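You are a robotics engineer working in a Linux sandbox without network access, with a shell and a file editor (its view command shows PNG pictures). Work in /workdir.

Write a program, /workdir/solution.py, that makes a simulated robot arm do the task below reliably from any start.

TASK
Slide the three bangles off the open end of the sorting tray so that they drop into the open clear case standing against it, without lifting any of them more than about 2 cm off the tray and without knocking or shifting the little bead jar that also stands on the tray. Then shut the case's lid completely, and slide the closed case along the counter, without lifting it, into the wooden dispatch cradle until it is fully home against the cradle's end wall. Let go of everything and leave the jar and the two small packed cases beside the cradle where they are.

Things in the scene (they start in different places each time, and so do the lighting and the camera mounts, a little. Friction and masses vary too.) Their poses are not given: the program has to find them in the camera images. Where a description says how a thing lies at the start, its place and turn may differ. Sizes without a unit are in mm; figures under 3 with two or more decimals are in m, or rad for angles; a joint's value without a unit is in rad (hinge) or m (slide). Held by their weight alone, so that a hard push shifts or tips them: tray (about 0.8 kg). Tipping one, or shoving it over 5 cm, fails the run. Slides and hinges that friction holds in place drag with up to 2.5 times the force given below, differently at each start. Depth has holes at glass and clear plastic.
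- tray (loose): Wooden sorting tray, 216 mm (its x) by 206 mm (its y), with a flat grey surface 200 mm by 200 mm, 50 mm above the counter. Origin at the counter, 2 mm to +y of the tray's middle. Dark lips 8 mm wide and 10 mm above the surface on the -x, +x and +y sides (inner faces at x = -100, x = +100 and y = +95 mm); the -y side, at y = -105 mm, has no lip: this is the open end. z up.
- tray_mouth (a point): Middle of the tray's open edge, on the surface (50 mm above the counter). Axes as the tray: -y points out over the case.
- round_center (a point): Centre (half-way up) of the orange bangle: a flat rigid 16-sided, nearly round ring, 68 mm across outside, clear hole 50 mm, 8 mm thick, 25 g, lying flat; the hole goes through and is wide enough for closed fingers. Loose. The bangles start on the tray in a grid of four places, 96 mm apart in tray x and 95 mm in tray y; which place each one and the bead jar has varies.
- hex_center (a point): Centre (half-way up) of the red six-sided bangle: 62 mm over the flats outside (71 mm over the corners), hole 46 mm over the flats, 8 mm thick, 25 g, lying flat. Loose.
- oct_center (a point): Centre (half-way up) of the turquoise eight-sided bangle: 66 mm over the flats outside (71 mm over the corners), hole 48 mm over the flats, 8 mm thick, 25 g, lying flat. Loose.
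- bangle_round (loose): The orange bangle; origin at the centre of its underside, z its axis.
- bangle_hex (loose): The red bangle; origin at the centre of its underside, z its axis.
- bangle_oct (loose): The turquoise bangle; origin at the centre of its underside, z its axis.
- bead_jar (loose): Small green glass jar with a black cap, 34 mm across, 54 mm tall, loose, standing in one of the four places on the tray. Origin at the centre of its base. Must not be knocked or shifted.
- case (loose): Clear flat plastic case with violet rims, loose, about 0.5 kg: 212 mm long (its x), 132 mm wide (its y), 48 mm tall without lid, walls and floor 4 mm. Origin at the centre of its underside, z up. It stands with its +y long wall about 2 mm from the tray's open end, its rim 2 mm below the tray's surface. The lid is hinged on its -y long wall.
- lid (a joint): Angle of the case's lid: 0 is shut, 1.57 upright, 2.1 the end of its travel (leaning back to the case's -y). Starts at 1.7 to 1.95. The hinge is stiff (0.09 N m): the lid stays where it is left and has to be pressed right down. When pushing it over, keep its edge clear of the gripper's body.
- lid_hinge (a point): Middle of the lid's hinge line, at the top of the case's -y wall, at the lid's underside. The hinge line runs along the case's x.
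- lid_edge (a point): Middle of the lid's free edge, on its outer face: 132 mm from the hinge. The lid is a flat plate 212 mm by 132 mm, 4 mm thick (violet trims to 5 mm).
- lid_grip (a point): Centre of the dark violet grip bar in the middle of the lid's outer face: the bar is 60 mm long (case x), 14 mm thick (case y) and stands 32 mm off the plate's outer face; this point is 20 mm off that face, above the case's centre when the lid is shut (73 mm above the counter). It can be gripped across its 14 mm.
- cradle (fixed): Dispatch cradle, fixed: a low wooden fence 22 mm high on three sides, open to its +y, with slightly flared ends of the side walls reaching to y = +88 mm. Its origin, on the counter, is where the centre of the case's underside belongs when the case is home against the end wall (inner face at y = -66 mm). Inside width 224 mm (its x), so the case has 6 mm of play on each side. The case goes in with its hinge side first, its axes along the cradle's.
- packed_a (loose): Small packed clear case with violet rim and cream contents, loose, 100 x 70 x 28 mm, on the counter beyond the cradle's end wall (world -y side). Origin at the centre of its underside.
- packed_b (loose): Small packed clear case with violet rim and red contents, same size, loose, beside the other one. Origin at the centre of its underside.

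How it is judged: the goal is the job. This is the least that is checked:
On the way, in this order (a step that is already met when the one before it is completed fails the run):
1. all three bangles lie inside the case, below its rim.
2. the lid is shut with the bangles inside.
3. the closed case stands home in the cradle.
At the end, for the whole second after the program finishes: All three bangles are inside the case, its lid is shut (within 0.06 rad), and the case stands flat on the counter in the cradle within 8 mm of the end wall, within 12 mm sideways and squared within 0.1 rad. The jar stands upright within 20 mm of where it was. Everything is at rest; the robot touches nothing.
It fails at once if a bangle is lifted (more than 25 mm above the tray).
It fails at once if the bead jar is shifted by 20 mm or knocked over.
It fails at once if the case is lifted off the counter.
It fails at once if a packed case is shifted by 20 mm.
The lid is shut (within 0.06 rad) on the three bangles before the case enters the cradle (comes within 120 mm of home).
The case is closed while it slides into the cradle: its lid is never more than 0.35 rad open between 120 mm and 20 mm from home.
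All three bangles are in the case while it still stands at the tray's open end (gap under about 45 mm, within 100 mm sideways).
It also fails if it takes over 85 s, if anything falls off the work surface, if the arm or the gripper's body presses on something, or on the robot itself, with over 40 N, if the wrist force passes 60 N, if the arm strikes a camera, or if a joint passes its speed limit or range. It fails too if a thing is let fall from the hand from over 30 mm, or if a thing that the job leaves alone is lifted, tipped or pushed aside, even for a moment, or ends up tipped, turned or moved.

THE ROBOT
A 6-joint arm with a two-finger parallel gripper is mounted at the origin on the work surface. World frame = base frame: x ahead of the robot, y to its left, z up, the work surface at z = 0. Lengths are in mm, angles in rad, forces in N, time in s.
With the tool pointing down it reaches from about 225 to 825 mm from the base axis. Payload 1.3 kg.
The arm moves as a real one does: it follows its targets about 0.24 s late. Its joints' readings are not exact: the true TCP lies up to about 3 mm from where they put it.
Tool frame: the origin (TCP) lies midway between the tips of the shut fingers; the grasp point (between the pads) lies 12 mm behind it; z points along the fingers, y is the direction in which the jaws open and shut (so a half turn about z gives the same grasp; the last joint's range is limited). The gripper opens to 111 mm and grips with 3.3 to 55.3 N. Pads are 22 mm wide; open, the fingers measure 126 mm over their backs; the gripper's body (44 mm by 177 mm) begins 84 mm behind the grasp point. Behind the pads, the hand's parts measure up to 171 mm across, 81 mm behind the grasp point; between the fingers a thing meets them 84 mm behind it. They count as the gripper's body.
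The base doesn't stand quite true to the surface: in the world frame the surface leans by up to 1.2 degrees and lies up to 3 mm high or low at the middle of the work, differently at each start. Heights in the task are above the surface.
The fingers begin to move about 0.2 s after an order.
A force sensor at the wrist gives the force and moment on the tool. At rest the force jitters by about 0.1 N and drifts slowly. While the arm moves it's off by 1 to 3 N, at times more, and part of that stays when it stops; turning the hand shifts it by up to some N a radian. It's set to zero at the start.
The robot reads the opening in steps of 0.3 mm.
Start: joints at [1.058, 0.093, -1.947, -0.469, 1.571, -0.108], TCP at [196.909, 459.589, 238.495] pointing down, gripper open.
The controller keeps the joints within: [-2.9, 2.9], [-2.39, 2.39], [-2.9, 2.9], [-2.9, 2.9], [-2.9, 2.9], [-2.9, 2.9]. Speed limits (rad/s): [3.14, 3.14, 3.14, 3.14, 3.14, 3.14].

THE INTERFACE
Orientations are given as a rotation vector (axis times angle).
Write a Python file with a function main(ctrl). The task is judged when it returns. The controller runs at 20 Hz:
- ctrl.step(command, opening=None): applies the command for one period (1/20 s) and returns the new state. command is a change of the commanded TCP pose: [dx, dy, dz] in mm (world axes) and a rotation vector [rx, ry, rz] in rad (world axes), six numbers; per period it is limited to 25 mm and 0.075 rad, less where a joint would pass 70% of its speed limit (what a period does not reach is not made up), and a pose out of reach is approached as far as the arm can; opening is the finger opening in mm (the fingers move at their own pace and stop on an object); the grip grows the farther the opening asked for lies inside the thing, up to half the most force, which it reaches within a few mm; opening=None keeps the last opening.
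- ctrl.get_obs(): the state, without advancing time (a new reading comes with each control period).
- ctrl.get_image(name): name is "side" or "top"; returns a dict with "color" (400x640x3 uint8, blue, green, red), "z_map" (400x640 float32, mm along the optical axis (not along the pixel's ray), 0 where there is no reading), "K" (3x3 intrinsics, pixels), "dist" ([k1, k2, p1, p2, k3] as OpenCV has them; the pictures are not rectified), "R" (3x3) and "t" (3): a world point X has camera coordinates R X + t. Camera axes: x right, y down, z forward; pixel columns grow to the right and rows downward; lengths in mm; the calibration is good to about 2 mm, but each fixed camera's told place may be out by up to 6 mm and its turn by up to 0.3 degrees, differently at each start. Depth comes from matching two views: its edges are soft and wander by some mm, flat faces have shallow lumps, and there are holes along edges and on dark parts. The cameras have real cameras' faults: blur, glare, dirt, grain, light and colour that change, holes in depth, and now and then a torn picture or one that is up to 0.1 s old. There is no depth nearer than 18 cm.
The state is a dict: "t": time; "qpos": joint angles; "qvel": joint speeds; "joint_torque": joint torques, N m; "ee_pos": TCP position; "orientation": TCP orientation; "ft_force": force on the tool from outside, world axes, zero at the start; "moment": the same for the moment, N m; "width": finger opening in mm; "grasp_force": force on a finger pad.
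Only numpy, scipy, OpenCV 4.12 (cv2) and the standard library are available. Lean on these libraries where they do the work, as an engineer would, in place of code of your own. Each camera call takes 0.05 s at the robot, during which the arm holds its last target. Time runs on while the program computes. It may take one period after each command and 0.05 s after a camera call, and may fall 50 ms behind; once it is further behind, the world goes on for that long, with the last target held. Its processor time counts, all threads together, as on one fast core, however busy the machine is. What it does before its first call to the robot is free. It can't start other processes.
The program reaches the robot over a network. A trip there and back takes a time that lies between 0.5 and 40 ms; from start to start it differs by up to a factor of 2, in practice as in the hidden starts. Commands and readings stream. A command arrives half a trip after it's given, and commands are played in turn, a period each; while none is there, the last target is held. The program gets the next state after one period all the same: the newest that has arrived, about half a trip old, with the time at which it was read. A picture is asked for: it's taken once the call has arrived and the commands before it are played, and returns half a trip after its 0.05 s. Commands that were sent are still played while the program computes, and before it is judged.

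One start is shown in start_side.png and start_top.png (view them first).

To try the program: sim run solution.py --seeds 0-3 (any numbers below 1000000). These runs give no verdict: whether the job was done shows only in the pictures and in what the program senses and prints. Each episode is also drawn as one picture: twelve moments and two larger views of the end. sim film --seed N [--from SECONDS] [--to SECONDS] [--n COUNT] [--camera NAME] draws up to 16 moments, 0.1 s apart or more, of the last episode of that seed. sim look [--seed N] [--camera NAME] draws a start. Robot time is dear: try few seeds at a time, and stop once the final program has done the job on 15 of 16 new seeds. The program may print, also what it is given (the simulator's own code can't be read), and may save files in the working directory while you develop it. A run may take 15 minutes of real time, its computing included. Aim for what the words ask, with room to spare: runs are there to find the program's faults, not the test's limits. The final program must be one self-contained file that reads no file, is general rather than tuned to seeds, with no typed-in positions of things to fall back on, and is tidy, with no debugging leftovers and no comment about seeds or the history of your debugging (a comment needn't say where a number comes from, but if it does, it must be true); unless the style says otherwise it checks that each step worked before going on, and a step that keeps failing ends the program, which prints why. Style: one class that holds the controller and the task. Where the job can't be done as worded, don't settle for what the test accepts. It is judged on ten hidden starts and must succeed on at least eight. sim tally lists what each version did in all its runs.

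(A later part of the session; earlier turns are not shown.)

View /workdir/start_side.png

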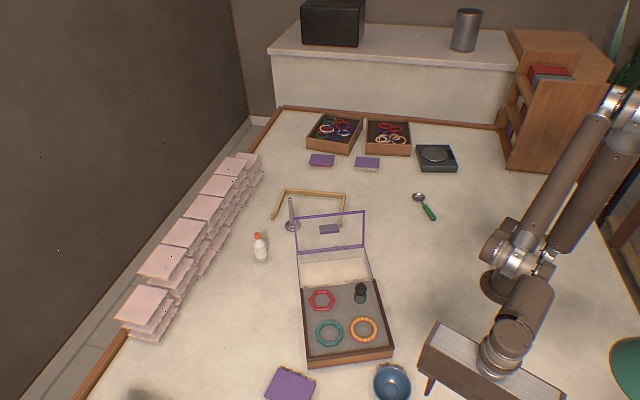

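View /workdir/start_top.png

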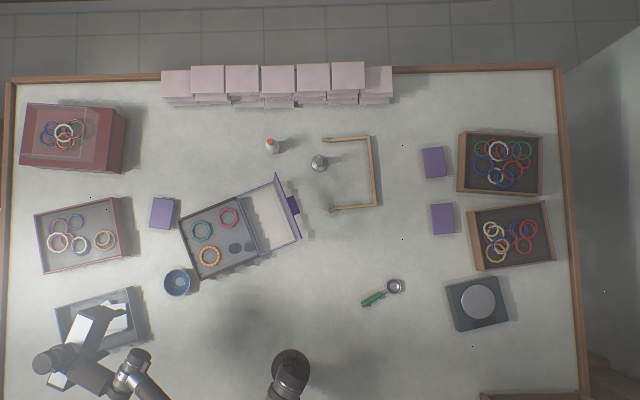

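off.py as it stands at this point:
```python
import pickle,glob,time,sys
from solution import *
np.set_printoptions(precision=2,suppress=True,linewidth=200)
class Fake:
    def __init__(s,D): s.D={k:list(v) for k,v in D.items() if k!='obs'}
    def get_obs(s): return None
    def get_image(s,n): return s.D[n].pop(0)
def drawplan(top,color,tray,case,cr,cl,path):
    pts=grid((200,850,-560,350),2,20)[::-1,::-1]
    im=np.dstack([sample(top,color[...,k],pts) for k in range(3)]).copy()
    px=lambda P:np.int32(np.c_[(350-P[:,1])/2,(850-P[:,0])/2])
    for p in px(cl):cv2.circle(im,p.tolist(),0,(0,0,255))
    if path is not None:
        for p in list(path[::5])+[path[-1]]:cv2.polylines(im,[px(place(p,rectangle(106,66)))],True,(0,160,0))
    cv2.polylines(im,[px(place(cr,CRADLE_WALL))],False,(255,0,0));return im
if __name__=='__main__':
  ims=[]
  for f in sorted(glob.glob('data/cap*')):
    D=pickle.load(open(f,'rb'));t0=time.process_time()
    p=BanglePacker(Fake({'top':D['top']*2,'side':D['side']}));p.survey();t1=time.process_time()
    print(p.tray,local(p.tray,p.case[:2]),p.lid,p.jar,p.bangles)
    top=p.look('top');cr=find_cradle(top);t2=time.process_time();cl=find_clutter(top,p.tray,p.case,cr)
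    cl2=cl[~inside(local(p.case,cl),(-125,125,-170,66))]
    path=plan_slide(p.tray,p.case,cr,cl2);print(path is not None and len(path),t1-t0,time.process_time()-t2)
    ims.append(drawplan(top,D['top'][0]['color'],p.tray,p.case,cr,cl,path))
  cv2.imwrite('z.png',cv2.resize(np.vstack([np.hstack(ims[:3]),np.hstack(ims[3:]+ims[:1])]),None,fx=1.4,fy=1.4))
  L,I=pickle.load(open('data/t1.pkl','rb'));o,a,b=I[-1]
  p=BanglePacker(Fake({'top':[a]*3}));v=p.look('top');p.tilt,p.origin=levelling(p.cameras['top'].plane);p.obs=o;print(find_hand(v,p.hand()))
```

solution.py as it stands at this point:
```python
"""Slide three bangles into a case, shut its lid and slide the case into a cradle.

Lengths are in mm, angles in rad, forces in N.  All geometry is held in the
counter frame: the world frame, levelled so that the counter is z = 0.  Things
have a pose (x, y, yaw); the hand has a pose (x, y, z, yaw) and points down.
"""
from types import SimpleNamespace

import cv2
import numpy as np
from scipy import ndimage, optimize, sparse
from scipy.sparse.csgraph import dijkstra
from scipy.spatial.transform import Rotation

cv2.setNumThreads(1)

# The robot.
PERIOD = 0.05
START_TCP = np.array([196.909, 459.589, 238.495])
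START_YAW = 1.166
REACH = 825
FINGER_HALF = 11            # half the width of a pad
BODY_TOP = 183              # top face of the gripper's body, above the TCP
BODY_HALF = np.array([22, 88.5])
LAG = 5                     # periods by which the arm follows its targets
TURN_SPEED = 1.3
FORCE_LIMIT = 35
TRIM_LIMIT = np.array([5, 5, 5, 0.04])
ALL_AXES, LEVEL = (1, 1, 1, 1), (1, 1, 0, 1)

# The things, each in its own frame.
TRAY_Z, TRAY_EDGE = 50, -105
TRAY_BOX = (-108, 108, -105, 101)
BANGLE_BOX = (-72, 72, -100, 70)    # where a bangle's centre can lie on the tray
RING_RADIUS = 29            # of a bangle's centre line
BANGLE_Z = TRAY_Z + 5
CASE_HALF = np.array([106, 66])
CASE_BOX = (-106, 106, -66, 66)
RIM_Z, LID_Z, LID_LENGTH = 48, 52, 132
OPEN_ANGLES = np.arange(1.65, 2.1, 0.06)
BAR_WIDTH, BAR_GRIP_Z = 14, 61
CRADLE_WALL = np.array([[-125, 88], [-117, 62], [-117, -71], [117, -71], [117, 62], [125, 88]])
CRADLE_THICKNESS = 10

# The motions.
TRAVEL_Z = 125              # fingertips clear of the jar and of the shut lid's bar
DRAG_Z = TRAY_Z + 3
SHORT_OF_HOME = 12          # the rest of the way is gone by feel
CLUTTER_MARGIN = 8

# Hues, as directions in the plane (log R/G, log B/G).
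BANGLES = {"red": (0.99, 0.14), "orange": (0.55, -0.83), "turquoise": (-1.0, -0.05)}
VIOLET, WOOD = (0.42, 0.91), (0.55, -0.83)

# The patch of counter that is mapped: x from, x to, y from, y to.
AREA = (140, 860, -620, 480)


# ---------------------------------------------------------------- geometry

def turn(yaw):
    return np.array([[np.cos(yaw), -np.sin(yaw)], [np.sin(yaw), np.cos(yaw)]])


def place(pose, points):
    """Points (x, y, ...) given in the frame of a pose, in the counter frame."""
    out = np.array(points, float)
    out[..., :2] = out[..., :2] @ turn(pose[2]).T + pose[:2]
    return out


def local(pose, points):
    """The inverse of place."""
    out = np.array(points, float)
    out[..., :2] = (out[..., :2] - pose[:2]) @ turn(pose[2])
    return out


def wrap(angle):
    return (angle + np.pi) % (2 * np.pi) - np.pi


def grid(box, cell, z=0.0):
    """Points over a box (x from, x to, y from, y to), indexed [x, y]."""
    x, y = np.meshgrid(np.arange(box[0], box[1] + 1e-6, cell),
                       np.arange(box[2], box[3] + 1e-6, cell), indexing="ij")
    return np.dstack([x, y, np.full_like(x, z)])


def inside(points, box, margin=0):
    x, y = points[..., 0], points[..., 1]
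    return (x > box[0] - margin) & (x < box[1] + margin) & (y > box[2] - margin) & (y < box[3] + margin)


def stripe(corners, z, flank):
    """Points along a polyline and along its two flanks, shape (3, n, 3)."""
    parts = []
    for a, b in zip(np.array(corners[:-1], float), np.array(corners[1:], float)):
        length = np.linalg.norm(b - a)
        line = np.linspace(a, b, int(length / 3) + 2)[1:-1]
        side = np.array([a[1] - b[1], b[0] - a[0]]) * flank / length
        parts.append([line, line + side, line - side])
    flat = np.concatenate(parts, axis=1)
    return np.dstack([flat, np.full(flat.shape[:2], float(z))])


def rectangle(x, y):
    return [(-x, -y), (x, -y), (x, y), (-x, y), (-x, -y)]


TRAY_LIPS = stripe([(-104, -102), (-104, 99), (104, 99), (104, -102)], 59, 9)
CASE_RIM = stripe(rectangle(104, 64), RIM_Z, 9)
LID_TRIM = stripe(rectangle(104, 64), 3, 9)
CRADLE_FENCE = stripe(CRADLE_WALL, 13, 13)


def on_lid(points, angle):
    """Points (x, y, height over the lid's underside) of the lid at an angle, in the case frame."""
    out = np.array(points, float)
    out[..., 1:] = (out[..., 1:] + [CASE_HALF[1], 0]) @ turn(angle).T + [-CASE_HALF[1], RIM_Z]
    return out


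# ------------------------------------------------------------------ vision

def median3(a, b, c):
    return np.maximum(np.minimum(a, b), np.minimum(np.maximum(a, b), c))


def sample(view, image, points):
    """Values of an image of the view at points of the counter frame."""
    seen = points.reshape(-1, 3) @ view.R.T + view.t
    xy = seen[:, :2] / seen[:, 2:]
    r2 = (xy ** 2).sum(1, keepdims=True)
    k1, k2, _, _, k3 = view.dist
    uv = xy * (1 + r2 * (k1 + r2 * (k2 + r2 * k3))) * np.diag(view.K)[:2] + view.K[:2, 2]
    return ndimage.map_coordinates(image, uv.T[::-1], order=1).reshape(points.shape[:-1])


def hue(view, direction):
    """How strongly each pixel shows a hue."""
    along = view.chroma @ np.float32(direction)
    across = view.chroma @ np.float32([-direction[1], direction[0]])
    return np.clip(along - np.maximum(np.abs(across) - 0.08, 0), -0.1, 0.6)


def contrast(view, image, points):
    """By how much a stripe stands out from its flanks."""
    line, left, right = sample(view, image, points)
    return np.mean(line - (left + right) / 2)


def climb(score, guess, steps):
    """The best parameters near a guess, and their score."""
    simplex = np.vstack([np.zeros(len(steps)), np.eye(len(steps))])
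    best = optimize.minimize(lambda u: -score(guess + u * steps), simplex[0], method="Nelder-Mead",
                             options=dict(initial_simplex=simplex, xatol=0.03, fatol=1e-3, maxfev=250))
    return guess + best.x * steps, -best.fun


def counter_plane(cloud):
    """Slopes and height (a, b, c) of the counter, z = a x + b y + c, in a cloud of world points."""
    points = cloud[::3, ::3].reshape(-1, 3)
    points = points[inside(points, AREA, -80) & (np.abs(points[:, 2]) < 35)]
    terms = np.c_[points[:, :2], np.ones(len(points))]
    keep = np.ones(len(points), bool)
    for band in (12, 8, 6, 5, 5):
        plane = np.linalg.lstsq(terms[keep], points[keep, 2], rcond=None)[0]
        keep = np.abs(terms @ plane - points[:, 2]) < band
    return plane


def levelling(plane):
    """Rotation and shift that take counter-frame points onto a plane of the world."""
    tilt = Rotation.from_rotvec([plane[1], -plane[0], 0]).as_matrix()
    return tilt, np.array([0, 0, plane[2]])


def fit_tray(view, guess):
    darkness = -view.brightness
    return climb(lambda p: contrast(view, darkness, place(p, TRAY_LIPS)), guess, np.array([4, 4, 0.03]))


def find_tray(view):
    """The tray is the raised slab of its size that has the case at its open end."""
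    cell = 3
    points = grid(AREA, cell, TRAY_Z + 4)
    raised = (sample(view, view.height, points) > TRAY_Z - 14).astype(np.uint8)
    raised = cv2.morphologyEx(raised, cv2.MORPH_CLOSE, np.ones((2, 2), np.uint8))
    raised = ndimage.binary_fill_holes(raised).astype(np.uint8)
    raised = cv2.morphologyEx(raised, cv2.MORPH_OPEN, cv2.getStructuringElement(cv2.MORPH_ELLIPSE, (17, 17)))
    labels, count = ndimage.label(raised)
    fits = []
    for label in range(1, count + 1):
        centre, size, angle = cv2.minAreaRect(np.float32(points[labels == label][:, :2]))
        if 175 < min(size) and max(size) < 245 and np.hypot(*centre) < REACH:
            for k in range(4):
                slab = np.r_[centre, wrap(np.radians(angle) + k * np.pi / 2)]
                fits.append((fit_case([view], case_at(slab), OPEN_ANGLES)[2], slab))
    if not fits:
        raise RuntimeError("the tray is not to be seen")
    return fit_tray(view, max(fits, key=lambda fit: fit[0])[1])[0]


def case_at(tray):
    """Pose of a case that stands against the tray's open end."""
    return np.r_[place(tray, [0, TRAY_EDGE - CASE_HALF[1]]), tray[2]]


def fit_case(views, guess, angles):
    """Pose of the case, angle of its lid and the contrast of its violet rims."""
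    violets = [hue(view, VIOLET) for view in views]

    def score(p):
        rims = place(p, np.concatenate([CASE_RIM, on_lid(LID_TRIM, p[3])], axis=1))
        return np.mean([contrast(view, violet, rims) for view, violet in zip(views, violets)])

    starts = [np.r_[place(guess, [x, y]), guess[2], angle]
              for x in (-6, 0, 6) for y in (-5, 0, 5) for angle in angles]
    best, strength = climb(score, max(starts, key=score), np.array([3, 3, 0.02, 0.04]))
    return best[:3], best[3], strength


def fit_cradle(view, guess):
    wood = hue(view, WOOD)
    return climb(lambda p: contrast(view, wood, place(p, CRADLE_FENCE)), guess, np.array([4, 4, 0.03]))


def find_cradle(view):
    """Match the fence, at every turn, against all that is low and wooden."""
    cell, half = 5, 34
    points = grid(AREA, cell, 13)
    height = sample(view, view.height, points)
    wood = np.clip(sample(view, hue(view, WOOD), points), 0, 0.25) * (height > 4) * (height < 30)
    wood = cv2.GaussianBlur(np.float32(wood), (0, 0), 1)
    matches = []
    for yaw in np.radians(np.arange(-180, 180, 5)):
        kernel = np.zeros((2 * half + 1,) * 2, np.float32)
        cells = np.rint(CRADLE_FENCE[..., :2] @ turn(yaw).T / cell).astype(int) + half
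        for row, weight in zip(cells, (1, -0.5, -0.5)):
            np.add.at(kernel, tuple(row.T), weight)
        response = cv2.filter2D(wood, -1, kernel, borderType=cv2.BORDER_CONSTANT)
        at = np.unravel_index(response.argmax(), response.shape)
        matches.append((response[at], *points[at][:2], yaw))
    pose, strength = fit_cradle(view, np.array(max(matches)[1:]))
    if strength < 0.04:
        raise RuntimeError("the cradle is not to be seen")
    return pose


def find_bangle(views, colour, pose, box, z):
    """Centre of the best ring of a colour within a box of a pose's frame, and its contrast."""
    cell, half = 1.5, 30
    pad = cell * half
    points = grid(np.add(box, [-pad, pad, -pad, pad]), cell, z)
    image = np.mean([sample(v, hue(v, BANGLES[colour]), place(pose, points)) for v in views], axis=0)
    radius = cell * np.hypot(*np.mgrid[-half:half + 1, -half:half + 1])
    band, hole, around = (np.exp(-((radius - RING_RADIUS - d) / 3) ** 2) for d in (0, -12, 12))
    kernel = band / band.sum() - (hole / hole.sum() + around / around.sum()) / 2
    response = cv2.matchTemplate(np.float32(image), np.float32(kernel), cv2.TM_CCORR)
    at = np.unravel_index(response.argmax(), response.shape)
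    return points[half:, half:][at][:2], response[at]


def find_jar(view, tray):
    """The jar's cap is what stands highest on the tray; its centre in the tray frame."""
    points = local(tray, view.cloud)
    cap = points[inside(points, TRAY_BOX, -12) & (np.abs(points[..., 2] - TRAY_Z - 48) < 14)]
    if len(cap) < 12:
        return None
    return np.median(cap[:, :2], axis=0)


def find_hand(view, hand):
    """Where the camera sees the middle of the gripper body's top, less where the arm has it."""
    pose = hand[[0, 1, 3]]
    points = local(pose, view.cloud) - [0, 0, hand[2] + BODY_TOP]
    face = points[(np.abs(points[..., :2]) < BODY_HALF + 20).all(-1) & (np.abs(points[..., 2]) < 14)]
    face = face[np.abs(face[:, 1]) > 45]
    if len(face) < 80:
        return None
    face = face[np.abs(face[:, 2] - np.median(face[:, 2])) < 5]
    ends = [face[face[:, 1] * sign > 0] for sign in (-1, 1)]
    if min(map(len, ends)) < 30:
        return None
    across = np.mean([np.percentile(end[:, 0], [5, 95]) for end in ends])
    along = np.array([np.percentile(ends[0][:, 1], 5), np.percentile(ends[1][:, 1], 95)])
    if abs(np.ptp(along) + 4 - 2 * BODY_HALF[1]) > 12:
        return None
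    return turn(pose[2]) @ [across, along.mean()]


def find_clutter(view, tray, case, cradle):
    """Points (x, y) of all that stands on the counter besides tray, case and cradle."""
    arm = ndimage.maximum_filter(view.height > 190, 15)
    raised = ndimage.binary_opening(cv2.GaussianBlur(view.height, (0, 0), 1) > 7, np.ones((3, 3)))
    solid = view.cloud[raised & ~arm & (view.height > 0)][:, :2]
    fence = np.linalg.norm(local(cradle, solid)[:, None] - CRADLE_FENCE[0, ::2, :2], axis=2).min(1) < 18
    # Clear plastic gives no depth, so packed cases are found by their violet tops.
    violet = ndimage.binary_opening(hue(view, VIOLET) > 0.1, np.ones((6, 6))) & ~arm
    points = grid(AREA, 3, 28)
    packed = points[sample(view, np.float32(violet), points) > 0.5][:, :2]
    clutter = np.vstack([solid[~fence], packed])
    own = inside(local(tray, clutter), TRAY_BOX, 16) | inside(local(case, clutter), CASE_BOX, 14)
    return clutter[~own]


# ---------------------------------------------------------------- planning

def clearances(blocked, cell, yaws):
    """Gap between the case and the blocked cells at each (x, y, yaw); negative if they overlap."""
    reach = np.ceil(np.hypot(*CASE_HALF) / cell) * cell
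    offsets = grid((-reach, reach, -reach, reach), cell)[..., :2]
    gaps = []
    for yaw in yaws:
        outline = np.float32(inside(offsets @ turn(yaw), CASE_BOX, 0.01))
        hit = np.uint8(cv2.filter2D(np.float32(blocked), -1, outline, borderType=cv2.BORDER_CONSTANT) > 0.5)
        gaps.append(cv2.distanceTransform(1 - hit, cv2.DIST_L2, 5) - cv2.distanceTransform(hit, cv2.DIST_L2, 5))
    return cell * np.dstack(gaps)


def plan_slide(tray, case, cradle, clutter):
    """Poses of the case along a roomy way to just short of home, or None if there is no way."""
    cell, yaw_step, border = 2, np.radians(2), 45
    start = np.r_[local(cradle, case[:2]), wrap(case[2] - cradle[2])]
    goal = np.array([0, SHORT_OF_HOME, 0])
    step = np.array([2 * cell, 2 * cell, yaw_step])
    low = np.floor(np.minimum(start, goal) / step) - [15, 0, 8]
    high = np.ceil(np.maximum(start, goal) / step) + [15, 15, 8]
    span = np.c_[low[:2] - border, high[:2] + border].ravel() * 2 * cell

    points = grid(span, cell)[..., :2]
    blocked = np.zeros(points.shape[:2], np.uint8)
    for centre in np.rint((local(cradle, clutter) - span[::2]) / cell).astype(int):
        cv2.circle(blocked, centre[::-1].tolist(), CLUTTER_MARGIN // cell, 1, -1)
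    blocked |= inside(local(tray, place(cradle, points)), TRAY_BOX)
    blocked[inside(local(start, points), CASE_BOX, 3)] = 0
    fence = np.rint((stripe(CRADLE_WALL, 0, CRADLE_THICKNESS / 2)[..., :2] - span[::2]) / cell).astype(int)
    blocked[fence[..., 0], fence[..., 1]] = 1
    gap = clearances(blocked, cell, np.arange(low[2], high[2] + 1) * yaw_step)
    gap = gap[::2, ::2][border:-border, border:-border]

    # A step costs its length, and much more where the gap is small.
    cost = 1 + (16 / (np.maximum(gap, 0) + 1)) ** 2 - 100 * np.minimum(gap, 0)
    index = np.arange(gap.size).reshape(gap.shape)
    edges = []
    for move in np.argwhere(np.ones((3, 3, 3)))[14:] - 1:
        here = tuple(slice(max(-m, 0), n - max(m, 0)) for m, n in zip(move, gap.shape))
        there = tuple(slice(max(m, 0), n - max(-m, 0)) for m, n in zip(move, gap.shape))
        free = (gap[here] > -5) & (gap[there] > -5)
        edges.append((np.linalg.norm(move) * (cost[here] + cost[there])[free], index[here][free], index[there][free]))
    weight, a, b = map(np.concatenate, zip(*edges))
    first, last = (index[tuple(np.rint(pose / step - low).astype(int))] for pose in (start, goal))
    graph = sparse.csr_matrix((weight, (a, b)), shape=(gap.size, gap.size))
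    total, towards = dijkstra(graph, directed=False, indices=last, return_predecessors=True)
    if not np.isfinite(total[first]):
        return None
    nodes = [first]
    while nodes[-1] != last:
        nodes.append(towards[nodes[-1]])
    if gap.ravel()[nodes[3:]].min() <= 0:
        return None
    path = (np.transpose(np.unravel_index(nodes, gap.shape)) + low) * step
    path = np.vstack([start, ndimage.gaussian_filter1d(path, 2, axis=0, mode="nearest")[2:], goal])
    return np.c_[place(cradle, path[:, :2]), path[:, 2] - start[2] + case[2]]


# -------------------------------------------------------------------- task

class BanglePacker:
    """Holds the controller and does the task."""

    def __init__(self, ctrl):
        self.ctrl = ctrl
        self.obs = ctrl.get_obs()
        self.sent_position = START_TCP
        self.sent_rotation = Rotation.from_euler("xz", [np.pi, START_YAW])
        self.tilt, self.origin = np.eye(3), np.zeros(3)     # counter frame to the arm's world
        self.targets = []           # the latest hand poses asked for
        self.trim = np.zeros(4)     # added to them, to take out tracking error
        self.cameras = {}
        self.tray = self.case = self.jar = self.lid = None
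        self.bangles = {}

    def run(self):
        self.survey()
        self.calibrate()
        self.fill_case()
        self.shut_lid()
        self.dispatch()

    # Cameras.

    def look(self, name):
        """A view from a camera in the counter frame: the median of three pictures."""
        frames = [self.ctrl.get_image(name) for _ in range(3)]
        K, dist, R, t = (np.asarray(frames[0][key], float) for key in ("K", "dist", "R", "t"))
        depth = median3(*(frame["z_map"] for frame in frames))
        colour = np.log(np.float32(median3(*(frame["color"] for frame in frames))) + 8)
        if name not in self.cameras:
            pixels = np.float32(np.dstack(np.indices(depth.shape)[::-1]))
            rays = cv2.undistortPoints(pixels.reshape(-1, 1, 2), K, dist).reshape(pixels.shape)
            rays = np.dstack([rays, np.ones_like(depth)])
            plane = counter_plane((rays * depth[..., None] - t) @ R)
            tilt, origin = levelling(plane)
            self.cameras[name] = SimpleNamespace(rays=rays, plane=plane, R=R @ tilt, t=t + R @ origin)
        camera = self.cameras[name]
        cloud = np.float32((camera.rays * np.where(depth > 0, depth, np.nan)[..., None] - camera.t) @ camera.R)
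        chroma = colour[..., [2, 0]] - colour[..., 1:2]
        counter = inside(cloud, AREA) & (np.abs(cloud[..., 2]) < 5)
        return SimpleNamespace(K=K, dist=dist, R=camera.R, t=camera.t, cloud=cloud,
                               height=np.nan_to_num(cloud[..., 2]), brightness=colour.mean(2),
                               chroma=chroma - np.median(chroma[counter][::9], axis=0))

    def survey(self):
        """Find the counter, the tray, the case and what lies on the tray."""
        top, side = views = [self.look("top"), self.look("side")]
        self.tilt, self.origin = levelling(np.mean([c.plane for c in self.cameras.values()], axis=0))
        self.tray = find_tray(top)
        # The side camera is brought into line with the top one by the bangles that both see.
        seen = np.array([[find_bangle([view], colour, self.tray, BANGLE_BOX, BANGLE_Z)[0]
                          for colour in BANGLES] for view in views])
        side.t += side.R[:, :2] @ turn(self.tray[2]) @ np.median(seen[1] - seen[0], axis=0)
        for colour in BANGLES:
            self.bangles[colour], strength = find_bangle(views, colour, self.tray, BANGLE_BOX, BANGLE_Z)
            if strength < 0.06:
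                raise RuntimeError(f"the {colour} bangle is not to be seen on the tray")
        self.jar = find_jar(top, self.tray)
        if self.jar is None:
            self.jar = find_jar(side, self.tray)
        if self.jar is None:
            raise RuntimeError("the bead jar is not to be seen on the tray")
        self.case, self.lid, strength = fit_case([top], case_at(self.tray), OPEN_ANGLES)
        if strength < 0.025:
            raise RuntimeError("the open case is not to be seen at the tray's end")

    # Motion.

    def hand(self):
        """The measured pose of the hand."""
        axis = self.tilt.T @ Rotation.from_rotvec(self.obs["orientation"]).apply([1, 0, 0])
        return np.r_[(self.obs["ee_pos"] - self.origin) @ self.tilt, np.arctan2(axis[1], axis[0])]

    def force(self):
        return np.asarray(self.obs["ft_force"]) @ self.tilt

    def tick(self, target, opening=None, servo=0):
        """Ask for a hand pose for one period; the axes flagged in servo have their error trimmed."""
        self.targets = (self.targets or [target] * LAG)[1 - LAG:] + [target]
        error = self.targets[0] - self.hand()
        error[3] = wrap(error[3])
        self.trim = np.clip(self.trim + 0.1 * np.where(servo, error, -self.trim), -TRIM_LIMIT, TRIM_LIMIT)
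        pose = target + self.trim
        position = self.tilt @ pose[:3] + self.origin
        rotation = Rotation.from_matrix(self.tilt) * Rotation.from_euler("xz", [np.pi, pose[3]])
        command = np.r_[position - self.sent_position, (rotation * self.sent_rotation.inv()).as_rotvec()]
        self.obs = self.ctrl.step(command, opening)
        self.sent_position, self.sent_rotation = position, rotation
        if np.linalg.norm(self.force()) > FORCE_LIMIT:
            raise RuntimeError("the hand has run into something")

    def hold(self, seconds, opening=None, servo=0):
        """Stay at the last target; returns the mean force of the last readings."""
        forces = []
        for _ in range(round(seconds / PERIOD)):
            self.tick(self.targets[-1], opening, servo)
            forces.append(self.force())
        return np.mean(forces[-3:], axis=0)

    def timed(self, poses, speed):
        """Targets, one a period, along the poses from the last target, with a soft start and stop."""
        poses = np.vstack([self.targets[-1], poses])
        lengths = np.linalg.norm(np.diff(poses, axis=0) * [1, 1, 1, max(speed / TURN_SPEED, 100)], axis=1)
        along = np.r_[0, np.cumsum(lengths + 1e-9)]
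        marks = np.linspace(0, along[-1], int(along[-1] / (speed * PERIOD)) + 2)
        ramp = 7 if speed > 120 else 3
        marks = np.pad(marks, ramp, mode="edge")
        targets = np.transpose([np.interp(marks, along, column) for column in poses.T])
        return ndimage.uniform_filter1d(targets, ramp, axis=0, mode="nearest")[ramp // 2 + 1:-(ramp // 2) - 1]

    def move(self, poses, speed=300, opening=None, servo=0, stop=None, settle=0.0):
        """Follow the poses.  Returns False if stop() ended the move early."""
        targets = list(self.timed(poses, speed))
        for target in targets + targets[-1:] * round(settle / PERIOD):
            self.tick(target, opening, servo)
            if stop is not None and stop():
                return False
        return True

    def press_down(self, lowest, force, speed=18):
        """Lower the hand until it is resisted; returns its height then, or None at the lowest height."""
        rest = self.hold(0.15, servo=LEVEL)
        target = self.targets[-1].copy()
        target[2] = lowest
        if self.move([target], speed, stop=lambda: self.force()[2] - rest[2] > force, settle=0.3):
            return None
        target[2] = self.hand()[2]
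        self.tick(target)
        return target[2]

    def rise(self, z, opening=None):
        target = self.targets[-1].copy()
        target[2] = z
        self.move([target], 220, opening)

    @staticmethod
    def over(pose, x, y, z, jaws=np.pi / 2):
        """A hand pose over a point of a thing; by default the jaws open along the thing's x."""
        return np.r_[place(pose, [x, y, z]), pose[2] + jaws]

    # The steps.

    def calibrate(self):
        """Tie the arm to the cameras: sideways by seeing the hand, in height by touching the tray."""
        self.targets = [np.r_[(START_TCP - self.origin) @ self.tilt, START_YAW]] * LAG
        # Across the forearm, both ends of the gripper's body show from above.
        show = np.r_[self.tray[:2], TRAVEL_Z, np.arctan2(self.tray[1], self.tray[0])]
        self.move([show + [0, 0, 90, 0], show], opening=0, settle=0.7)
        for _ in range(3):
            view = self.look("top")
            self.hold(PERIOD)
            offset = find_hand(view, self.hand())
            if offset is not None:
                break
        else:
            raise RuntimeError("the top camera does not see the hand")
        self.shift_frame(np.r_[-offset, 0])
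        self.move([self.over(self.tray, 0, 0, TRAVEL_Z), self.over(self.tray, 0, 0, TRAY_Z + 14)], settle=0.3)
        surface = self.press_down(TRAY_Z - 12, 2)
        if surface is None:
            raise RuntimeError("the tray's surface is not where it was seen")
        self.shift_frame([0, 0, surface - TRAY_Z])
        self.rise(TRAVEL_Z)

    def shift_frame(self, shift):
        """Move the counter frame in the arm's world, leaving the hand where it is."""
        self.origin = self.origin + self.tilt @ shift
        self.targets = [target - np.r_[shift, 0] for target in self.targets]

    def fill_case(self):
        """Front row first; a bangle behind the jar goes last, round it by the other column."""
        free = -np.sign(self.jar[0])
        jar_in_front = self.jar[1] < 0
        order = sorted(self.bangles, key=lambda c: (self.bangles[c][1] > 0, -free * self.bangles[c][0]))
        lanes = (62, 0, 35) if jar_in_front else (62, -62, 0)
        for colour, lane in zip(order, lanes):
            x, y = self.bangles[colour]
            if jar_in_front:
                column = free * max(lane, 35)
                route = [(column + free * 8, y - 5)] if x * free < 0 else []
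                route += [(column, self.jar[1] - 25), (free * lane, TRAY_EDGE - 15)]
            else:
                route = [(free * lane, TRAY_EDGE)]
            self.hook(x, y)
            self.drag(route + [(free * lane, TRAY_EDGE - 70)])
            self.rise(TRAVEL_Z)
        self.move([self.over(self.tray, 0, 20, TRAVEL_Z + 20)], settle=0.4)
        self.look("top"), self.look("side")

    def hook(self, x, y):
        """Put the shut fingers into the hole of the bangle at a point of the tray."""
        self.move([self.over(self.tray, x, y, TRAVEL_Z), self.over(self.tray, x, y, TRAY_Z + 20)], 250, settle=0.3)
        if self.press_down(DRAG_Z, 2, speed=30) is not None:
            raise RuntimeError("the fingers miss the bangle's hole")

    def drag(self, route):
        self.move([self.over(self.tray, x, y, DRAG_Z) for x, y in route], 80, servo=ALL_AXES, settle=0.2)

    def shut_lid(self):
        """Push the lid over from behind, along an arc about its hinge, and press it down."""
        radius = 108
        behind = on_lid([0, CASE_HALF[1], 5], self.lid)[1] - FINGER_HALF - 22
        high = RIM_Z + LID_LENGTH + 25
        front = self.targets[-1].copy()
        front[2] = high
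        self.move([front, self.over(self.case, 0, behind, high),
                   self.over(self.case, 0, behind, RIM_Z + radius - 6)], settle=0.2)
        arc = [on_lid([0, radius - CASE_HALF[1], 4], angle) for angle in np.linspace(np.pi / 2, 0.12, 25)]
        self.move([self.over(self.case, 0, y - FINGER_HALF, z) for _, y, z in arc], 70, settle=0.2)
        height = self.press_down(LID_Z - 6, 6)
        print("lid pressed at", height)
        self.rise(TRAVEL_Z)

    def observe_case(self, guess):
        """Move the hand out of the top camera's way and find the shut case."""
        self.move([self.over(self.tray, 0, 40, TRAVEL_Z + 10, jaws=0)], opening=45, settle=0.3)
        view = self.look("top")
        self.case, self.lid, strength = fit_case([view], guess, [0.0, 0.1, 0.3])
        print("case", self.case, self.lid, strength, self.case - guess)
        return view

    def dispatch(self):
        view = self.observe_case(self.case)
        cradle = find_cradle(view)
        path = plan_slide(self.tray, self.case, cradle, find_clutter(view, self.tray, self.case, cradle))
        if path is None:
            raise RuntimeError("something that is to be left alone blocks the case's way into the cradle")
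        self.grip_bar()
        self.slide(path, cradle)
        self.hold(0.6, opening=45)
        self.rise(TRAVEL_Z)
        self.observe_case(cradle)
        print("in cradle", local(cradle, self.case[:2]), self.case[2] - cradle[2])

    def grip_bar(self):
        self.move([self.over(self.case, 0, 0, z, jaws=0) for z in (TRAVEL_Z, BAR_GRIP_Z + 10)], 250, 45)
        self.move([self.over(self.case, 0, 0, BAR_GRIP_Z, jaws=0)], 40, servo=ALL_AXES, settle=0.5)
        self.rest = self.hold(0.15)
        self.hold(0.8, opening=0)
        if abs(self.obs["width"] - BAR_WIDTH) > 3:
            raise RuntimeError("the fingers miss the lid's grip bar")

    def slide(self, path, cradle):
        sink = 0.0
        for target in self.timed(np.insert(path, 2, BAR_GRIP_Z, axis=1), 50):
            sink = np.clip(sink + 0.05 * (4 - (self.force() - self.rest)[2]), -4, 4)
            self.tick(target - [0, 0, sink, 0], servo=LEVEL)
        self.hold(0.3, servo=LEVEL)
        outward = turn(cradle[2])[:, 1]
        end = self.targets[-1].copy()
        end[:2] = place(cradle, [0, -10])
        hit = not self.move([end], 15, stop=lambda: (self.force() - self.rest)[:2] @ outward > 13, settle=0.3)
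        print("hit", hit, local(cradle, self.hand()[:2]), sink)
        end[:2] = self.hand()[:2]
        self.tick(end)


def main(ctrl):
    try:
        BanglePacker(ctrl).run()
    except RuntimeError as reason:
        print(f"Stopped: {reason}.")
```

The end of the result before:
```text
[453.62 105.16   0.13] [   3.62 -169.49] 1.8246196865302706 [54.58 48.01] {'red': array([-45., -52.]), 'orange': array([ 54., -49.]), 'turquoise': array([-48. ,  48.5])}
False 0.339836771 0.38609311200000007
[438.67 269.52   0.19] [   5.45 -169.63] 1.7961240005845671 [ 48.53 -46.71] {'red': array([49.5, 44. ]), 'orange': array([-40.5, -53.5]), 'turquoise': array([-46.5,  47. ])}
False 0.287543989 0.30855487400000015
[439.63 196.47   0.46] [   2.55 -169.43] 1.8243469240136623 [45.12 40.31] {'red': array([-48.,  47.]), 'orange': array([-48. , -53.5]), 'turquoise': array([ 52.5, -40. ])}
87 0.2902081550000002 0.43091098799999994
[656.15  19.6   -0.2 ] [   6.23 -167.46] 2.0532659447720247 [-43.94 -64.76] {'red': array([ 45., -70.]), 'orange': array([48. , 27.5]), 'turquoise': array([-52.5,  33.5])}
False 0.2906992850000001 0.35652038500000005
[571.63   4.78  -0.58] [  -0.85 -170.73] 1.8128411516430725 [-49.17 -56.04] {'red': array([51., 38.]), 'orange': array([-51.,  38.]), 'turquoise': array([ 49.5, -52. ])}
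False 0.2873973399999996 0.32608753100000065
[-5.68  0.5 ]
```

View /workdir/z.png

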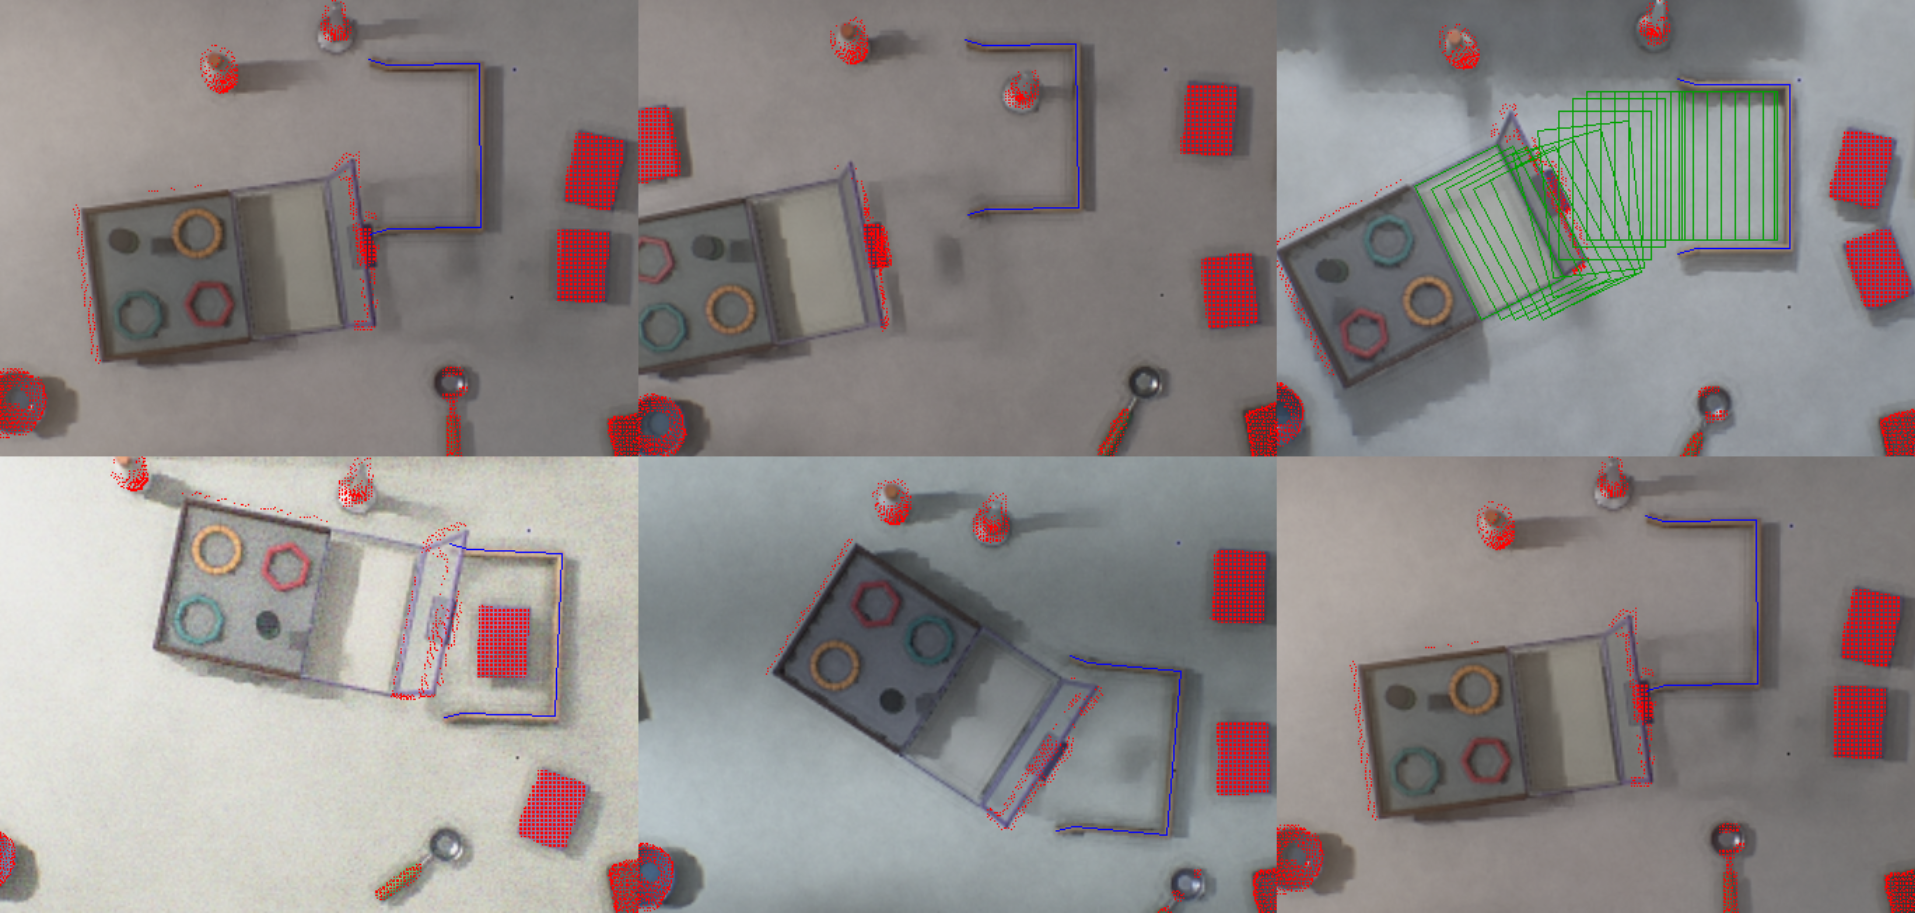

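```bash
cd /workdir; cat > off2.py <<'E'
from off import *
def draw(v,color,items,box,sc=5):
    im=cv2.resize(color,None,fx=sc,fy=sc,interpolation=2)
    for P in items:
        uv=cv2.projectPoints(np.ascontiguousarray(P.reshape(-1,3)),cv2.Rodrigues(v.R)[0],v.t,v.K,v.dist)[0][:,0]
        for u in uv[::2]:cv2.circle(im,tuple(((u+.5)*sc-.5).round().astype(int).tolist()),1,(0,255,0),-1)
    return im[box[0]*sc:box[1]*sc,box[2]*sc:box[3]*sc]
if __name__=='__main__':
  ims=[]
  for k in(3,4):
    D=pickle.load(open(sorted(glob.glob('data/cap*'))[k],'rb'))
    p=BanglePacker(Fake({'top':D['top']*2,'side':D['side']}));p.survey();top=p.look('top');cr=find_cradle(top)
    ims.append(draw(top,D['top'][0]['color'],[place(p.tray,TRAY_LIPS[0]),place(p.case,CASE_RIM[0]),place(p.case,on_lid(LID_TRIM[0],p.lid)),place(cr,CRADLE_FENCE[0])],(120,280,220,430)))
    print(plan_slide(p.tray,p.case,cr,np.zeros((0,2))) is None)
  cv2.imwrite('z.png',np.vstack(ims))
E
python3 off2.py
```

View /workdir/z.png

```text
False
False
```

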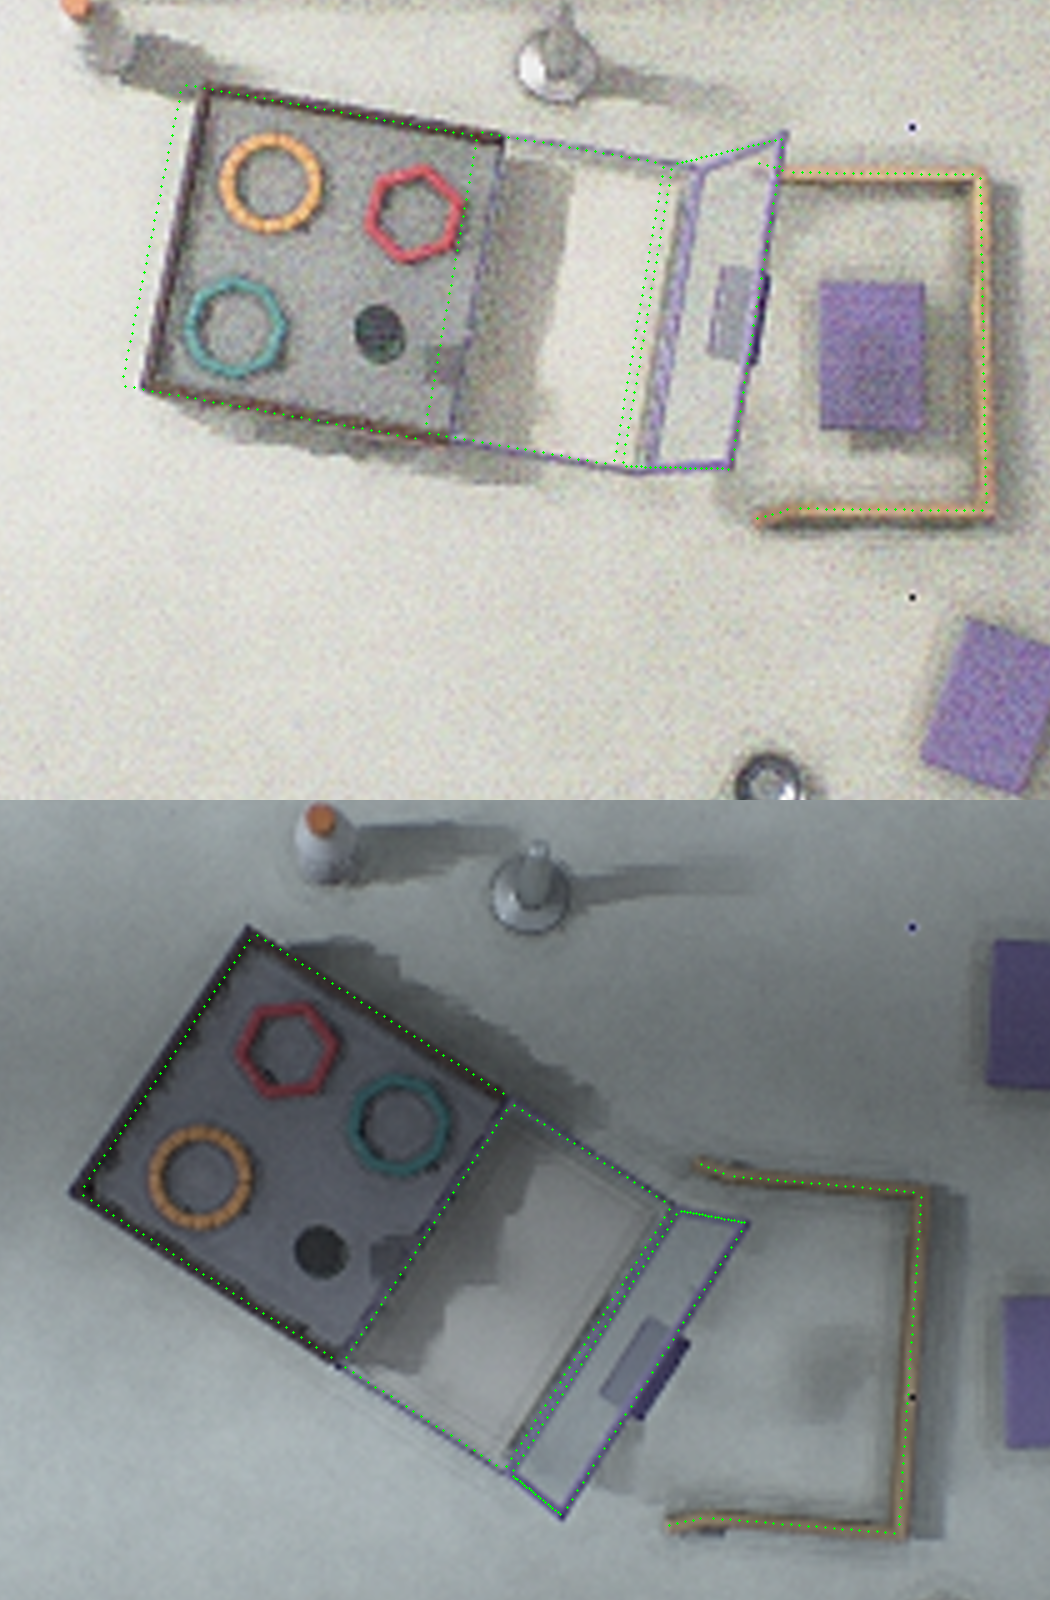

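```bash
cd /workdir; python3 - <<'E'
s=open('solution.py').read()
s=s.replace('''def climb(score, guess, steps):
    """The best parameters near a guess, and their score."""
''','''def around(pose, reach):
    """Poses on a 4 mm grid about a pose."""
    return [np.r_[point, pose[2]] for point in place(pose, grid((-reach, reach) * 2, 4)[..., :2].reshape(-1, 2))]


def climb(score, guesses, steps):
    """The best parameters near the best of the guesses, and their score."""
    guess = max(guesses, key=score)
''')
s=s.replace("TRAY_LIPS)), guess, np","TRAY_LIPS)), around(guess, 16), np").replace("CRADLE_FENCE)), guess, np","CRADLE_FENCE)), around(guess, 8), np")
s=s.replace('''            for k in range(4):
                slab = np.r_[centre, wrap(np.radians(angle) + k * np.pi / 2)]
                fits.append((fit_case([view], case_at(slab), OPEN_ANGLES)[2], slab))
''','''            for k in range(4):
                tray = fit_tray(view, np.r_[centre, wrap(np.radians(angle) + k * np.pi / 2)])[0]
                rims = max(contrast(view, violet, place(case, CASE_RIM)) for case in around(case_at(tray), 12))
                fits.append((rims, tray))
''').replace("return fit_tray(view, max(fits, key=lambda fit: fit[0])[1])[0]","return max(fits, key=lambda fit: fit[0])[1]")
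s=s.replace("    labels, count = ndimage.label(raised)\n","    labels, count = ndimage.label(raised)\n    violet = hue(view, VIOLET)\n")
a=s.index("def fit_case");b=s.index("def fit_cradle")
s=s[:a]+'''def fit_case(view, guess, angles):
    """Pose of the case, angle of its lid and the contrast of its violet rims."""
    violet = hue(view, VIOLET)

    def score(p):
        return contrast(view, violet, place(p, np.concatenate([CASE_RIM, on_lid(LID_TRIM, p[3])], axis=1)))

    guesses = [np.r_[pose, angle] for pose in around(guess, 12) for angle in angles]
    best, strength = climb(score, guesses, np.array([3, 3, 0.02, 0.04]))
    return best[:3], best[3], strength


'''+s[b:]
s=s.replace("fit_case([top],","fit_case(top,").replace("fit_case([view],","fit_case(view,")
s=s.replace("band, hole, around =","band, hole, beyond =").replace("around / around.sum()","beyond / beyond.sum()")
s=s.replace('''    solid = view.cloud[raised & ~arm & (view.height > 0)][:, :2]
''','''    solid = view.cloud[raised & ~arm & (view.height > 0)]
    # Soft depth edges trail behind tray and case: drop the points whose rays graze their tops.
    eye = -view.t @ view.R
    grazed = eye + (solid - eye) * (LID_Z - eye[2]) / (solid[:, 2:] - eye[2])
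    solid = solid[~belongs(grazed), :2]
''').replace('''    own = inside(local(tray, clutter), TRAY_BOX, 16) | inside(local(case, clutter), CASE_BOX, 14)
    return clutter[~own]''','''    return clutter[~belongs(clutter)]''').replace('''    arm = ndimage.max''','''    def belongs(points):
        return inside(local(tray, points), TRAY_BOX, 16) | inside(local(case, points), CASE_BOX, 14)

    arm = ndimage.max''')
open('solution.py','w').write(s)
E
sed -i 's/(-125,125,-170,66)/(-145,145,-170,66)/' off.py; OMP_NUM_THREADS=1 python3 off.py; cat solution.py wrap.txt > dev.py; sim run dev.py --seeds 1
```

View /workdir/z.png

```text
[453.61 105.07   0.13] [   3.51 -169.04] 1.8279433686626358 [54.59 48.1 ] {'red': array([-45., -52.]), 'orange': array([ 54., -49.]), 'turquoise': array([-48. ,  48.5])}
78 0.301877138 0.371307124
[438.64 269.44   0.19] [   5.32 -169.49] 1.7967442584944449 [ 48.49 -46.71] {'red': array([49.5, 44. ]), 'orange': array([-40.5, -53.5]), 'turquoise': array([-46.5,  47. ])}
False 0.28212260300000014 0.29606308199999987
[439.68 196.45   0.46] [   2.49 -169.43] 1.824340464214809 [45.09 40.33] {'red': array([-48.,  47.]), 'orange': array([-48. , -53.5]), 'turquoise': array([ 52.5, -40. ])}
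87 0.27054068099999995 0.3978605339999999
[652.27   0.75  -0.2 ] [   6.77 -168.66] 1.8726943252897381 [-44.02 -45.47] {'red': array([ 45., -52.]), 'orange': array([48. , 45.5]), 'turquoise': array([-52.5,  53. ])}
False 0.27209773000000004 0.30094817800000007
[571.65   4.8   -0.57] [  -1.04 -170.82] 1.8123993670253744 [-49.22 -56.03] {'red': array([51., 38.]), 'orange': array([-51.,  38.]), 'turquoise': array([ 49.5, -52. ])}
50 0.2907349049999999 0.32812166799999964
[-5.68  0.5 ]
seed 1: ran (56.48 s, 0.91 s of it while the program computed)
  peaks (forces smoothed over 0.04 s; joint_speed as a share of its limit): {'wrist_N': 15.49, 'joint_speed': 0.45}
  printed:
    lid pressed at 52.64633432369497
    case [5.15192576e+02 4.73376292e+01 4.69449003e-01] -0.06238056461456082 0.37579435110092163 [-2.60268996  1.25675207 -0.0034981 ]
    hit False [ 1.66518944 -2.36246214] 2.7651115517220313
    case [ 6.13098762e+02 -3.10903910e+02  1.91041054e-03] -0.012452301221414771 0.4197917580604553 [ 0.53009464 -0.00057415  0.00241123]
    in cradle [ 5.30094864e-01 -3.08661745e-04] 0.002411234207335318
    log 439_196 origin [ 3.3 -7.5  7.3] jar [45.0936007  40.33233608]
seed 1 drawn, picture: /workdir/pics/film_7_1.png
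1 run
```

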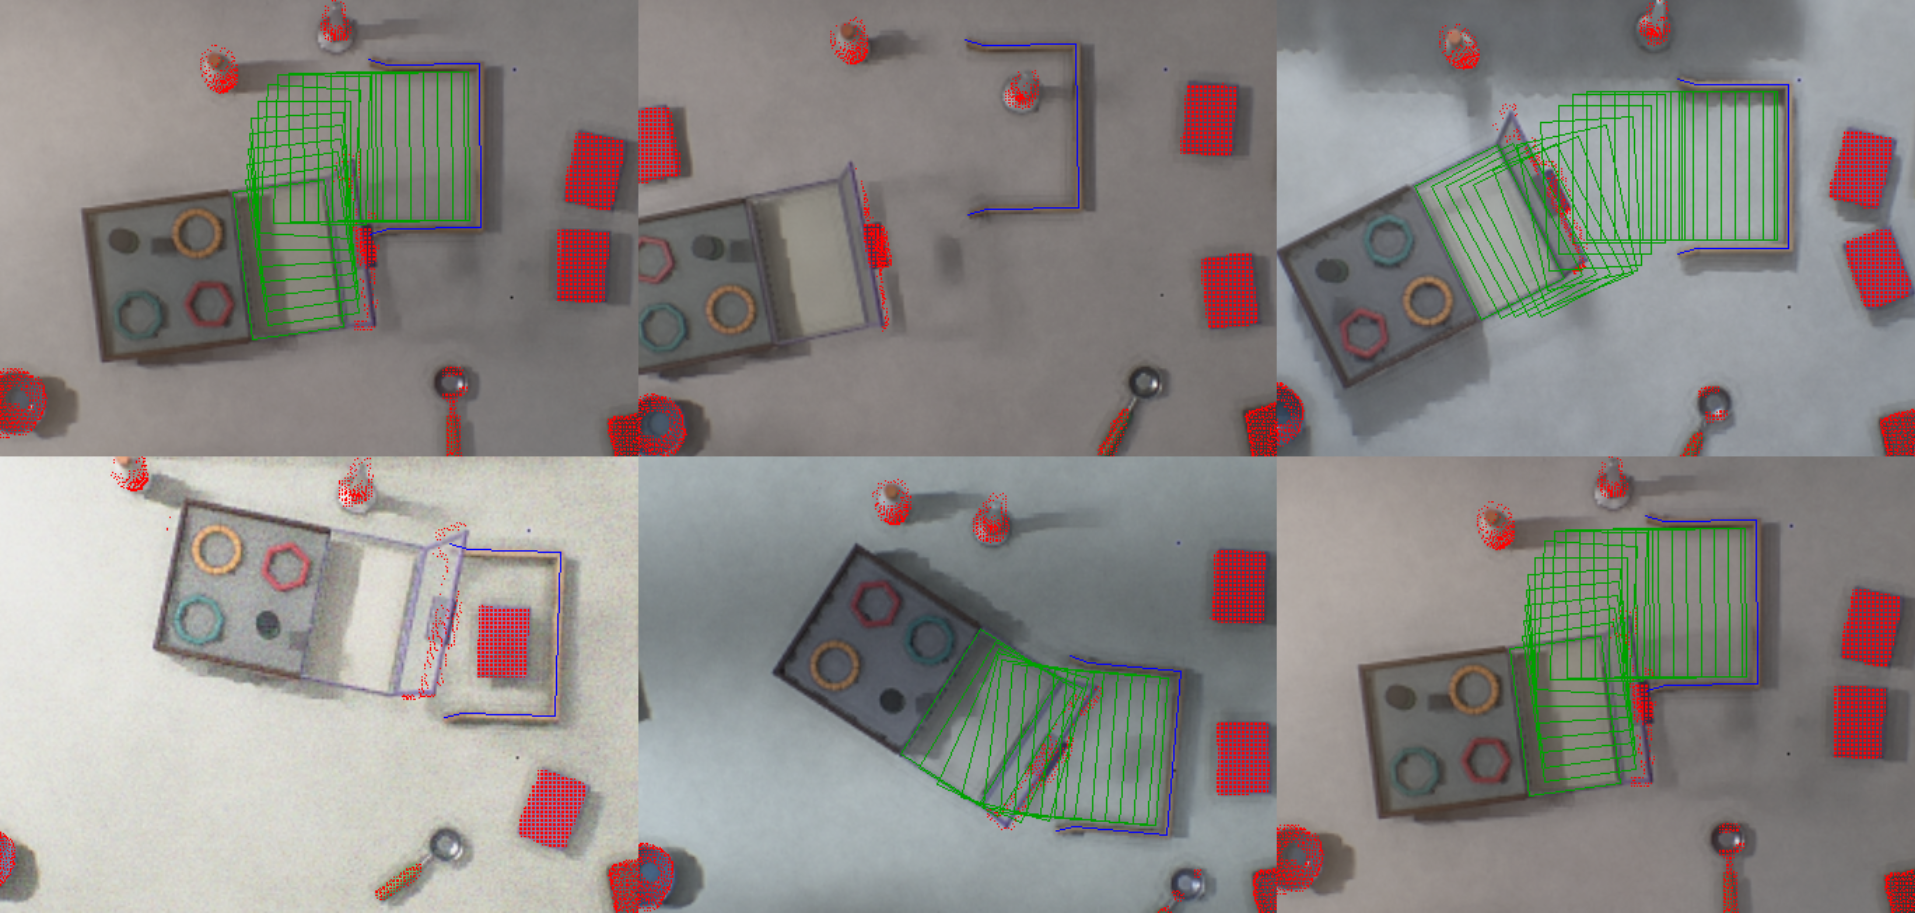

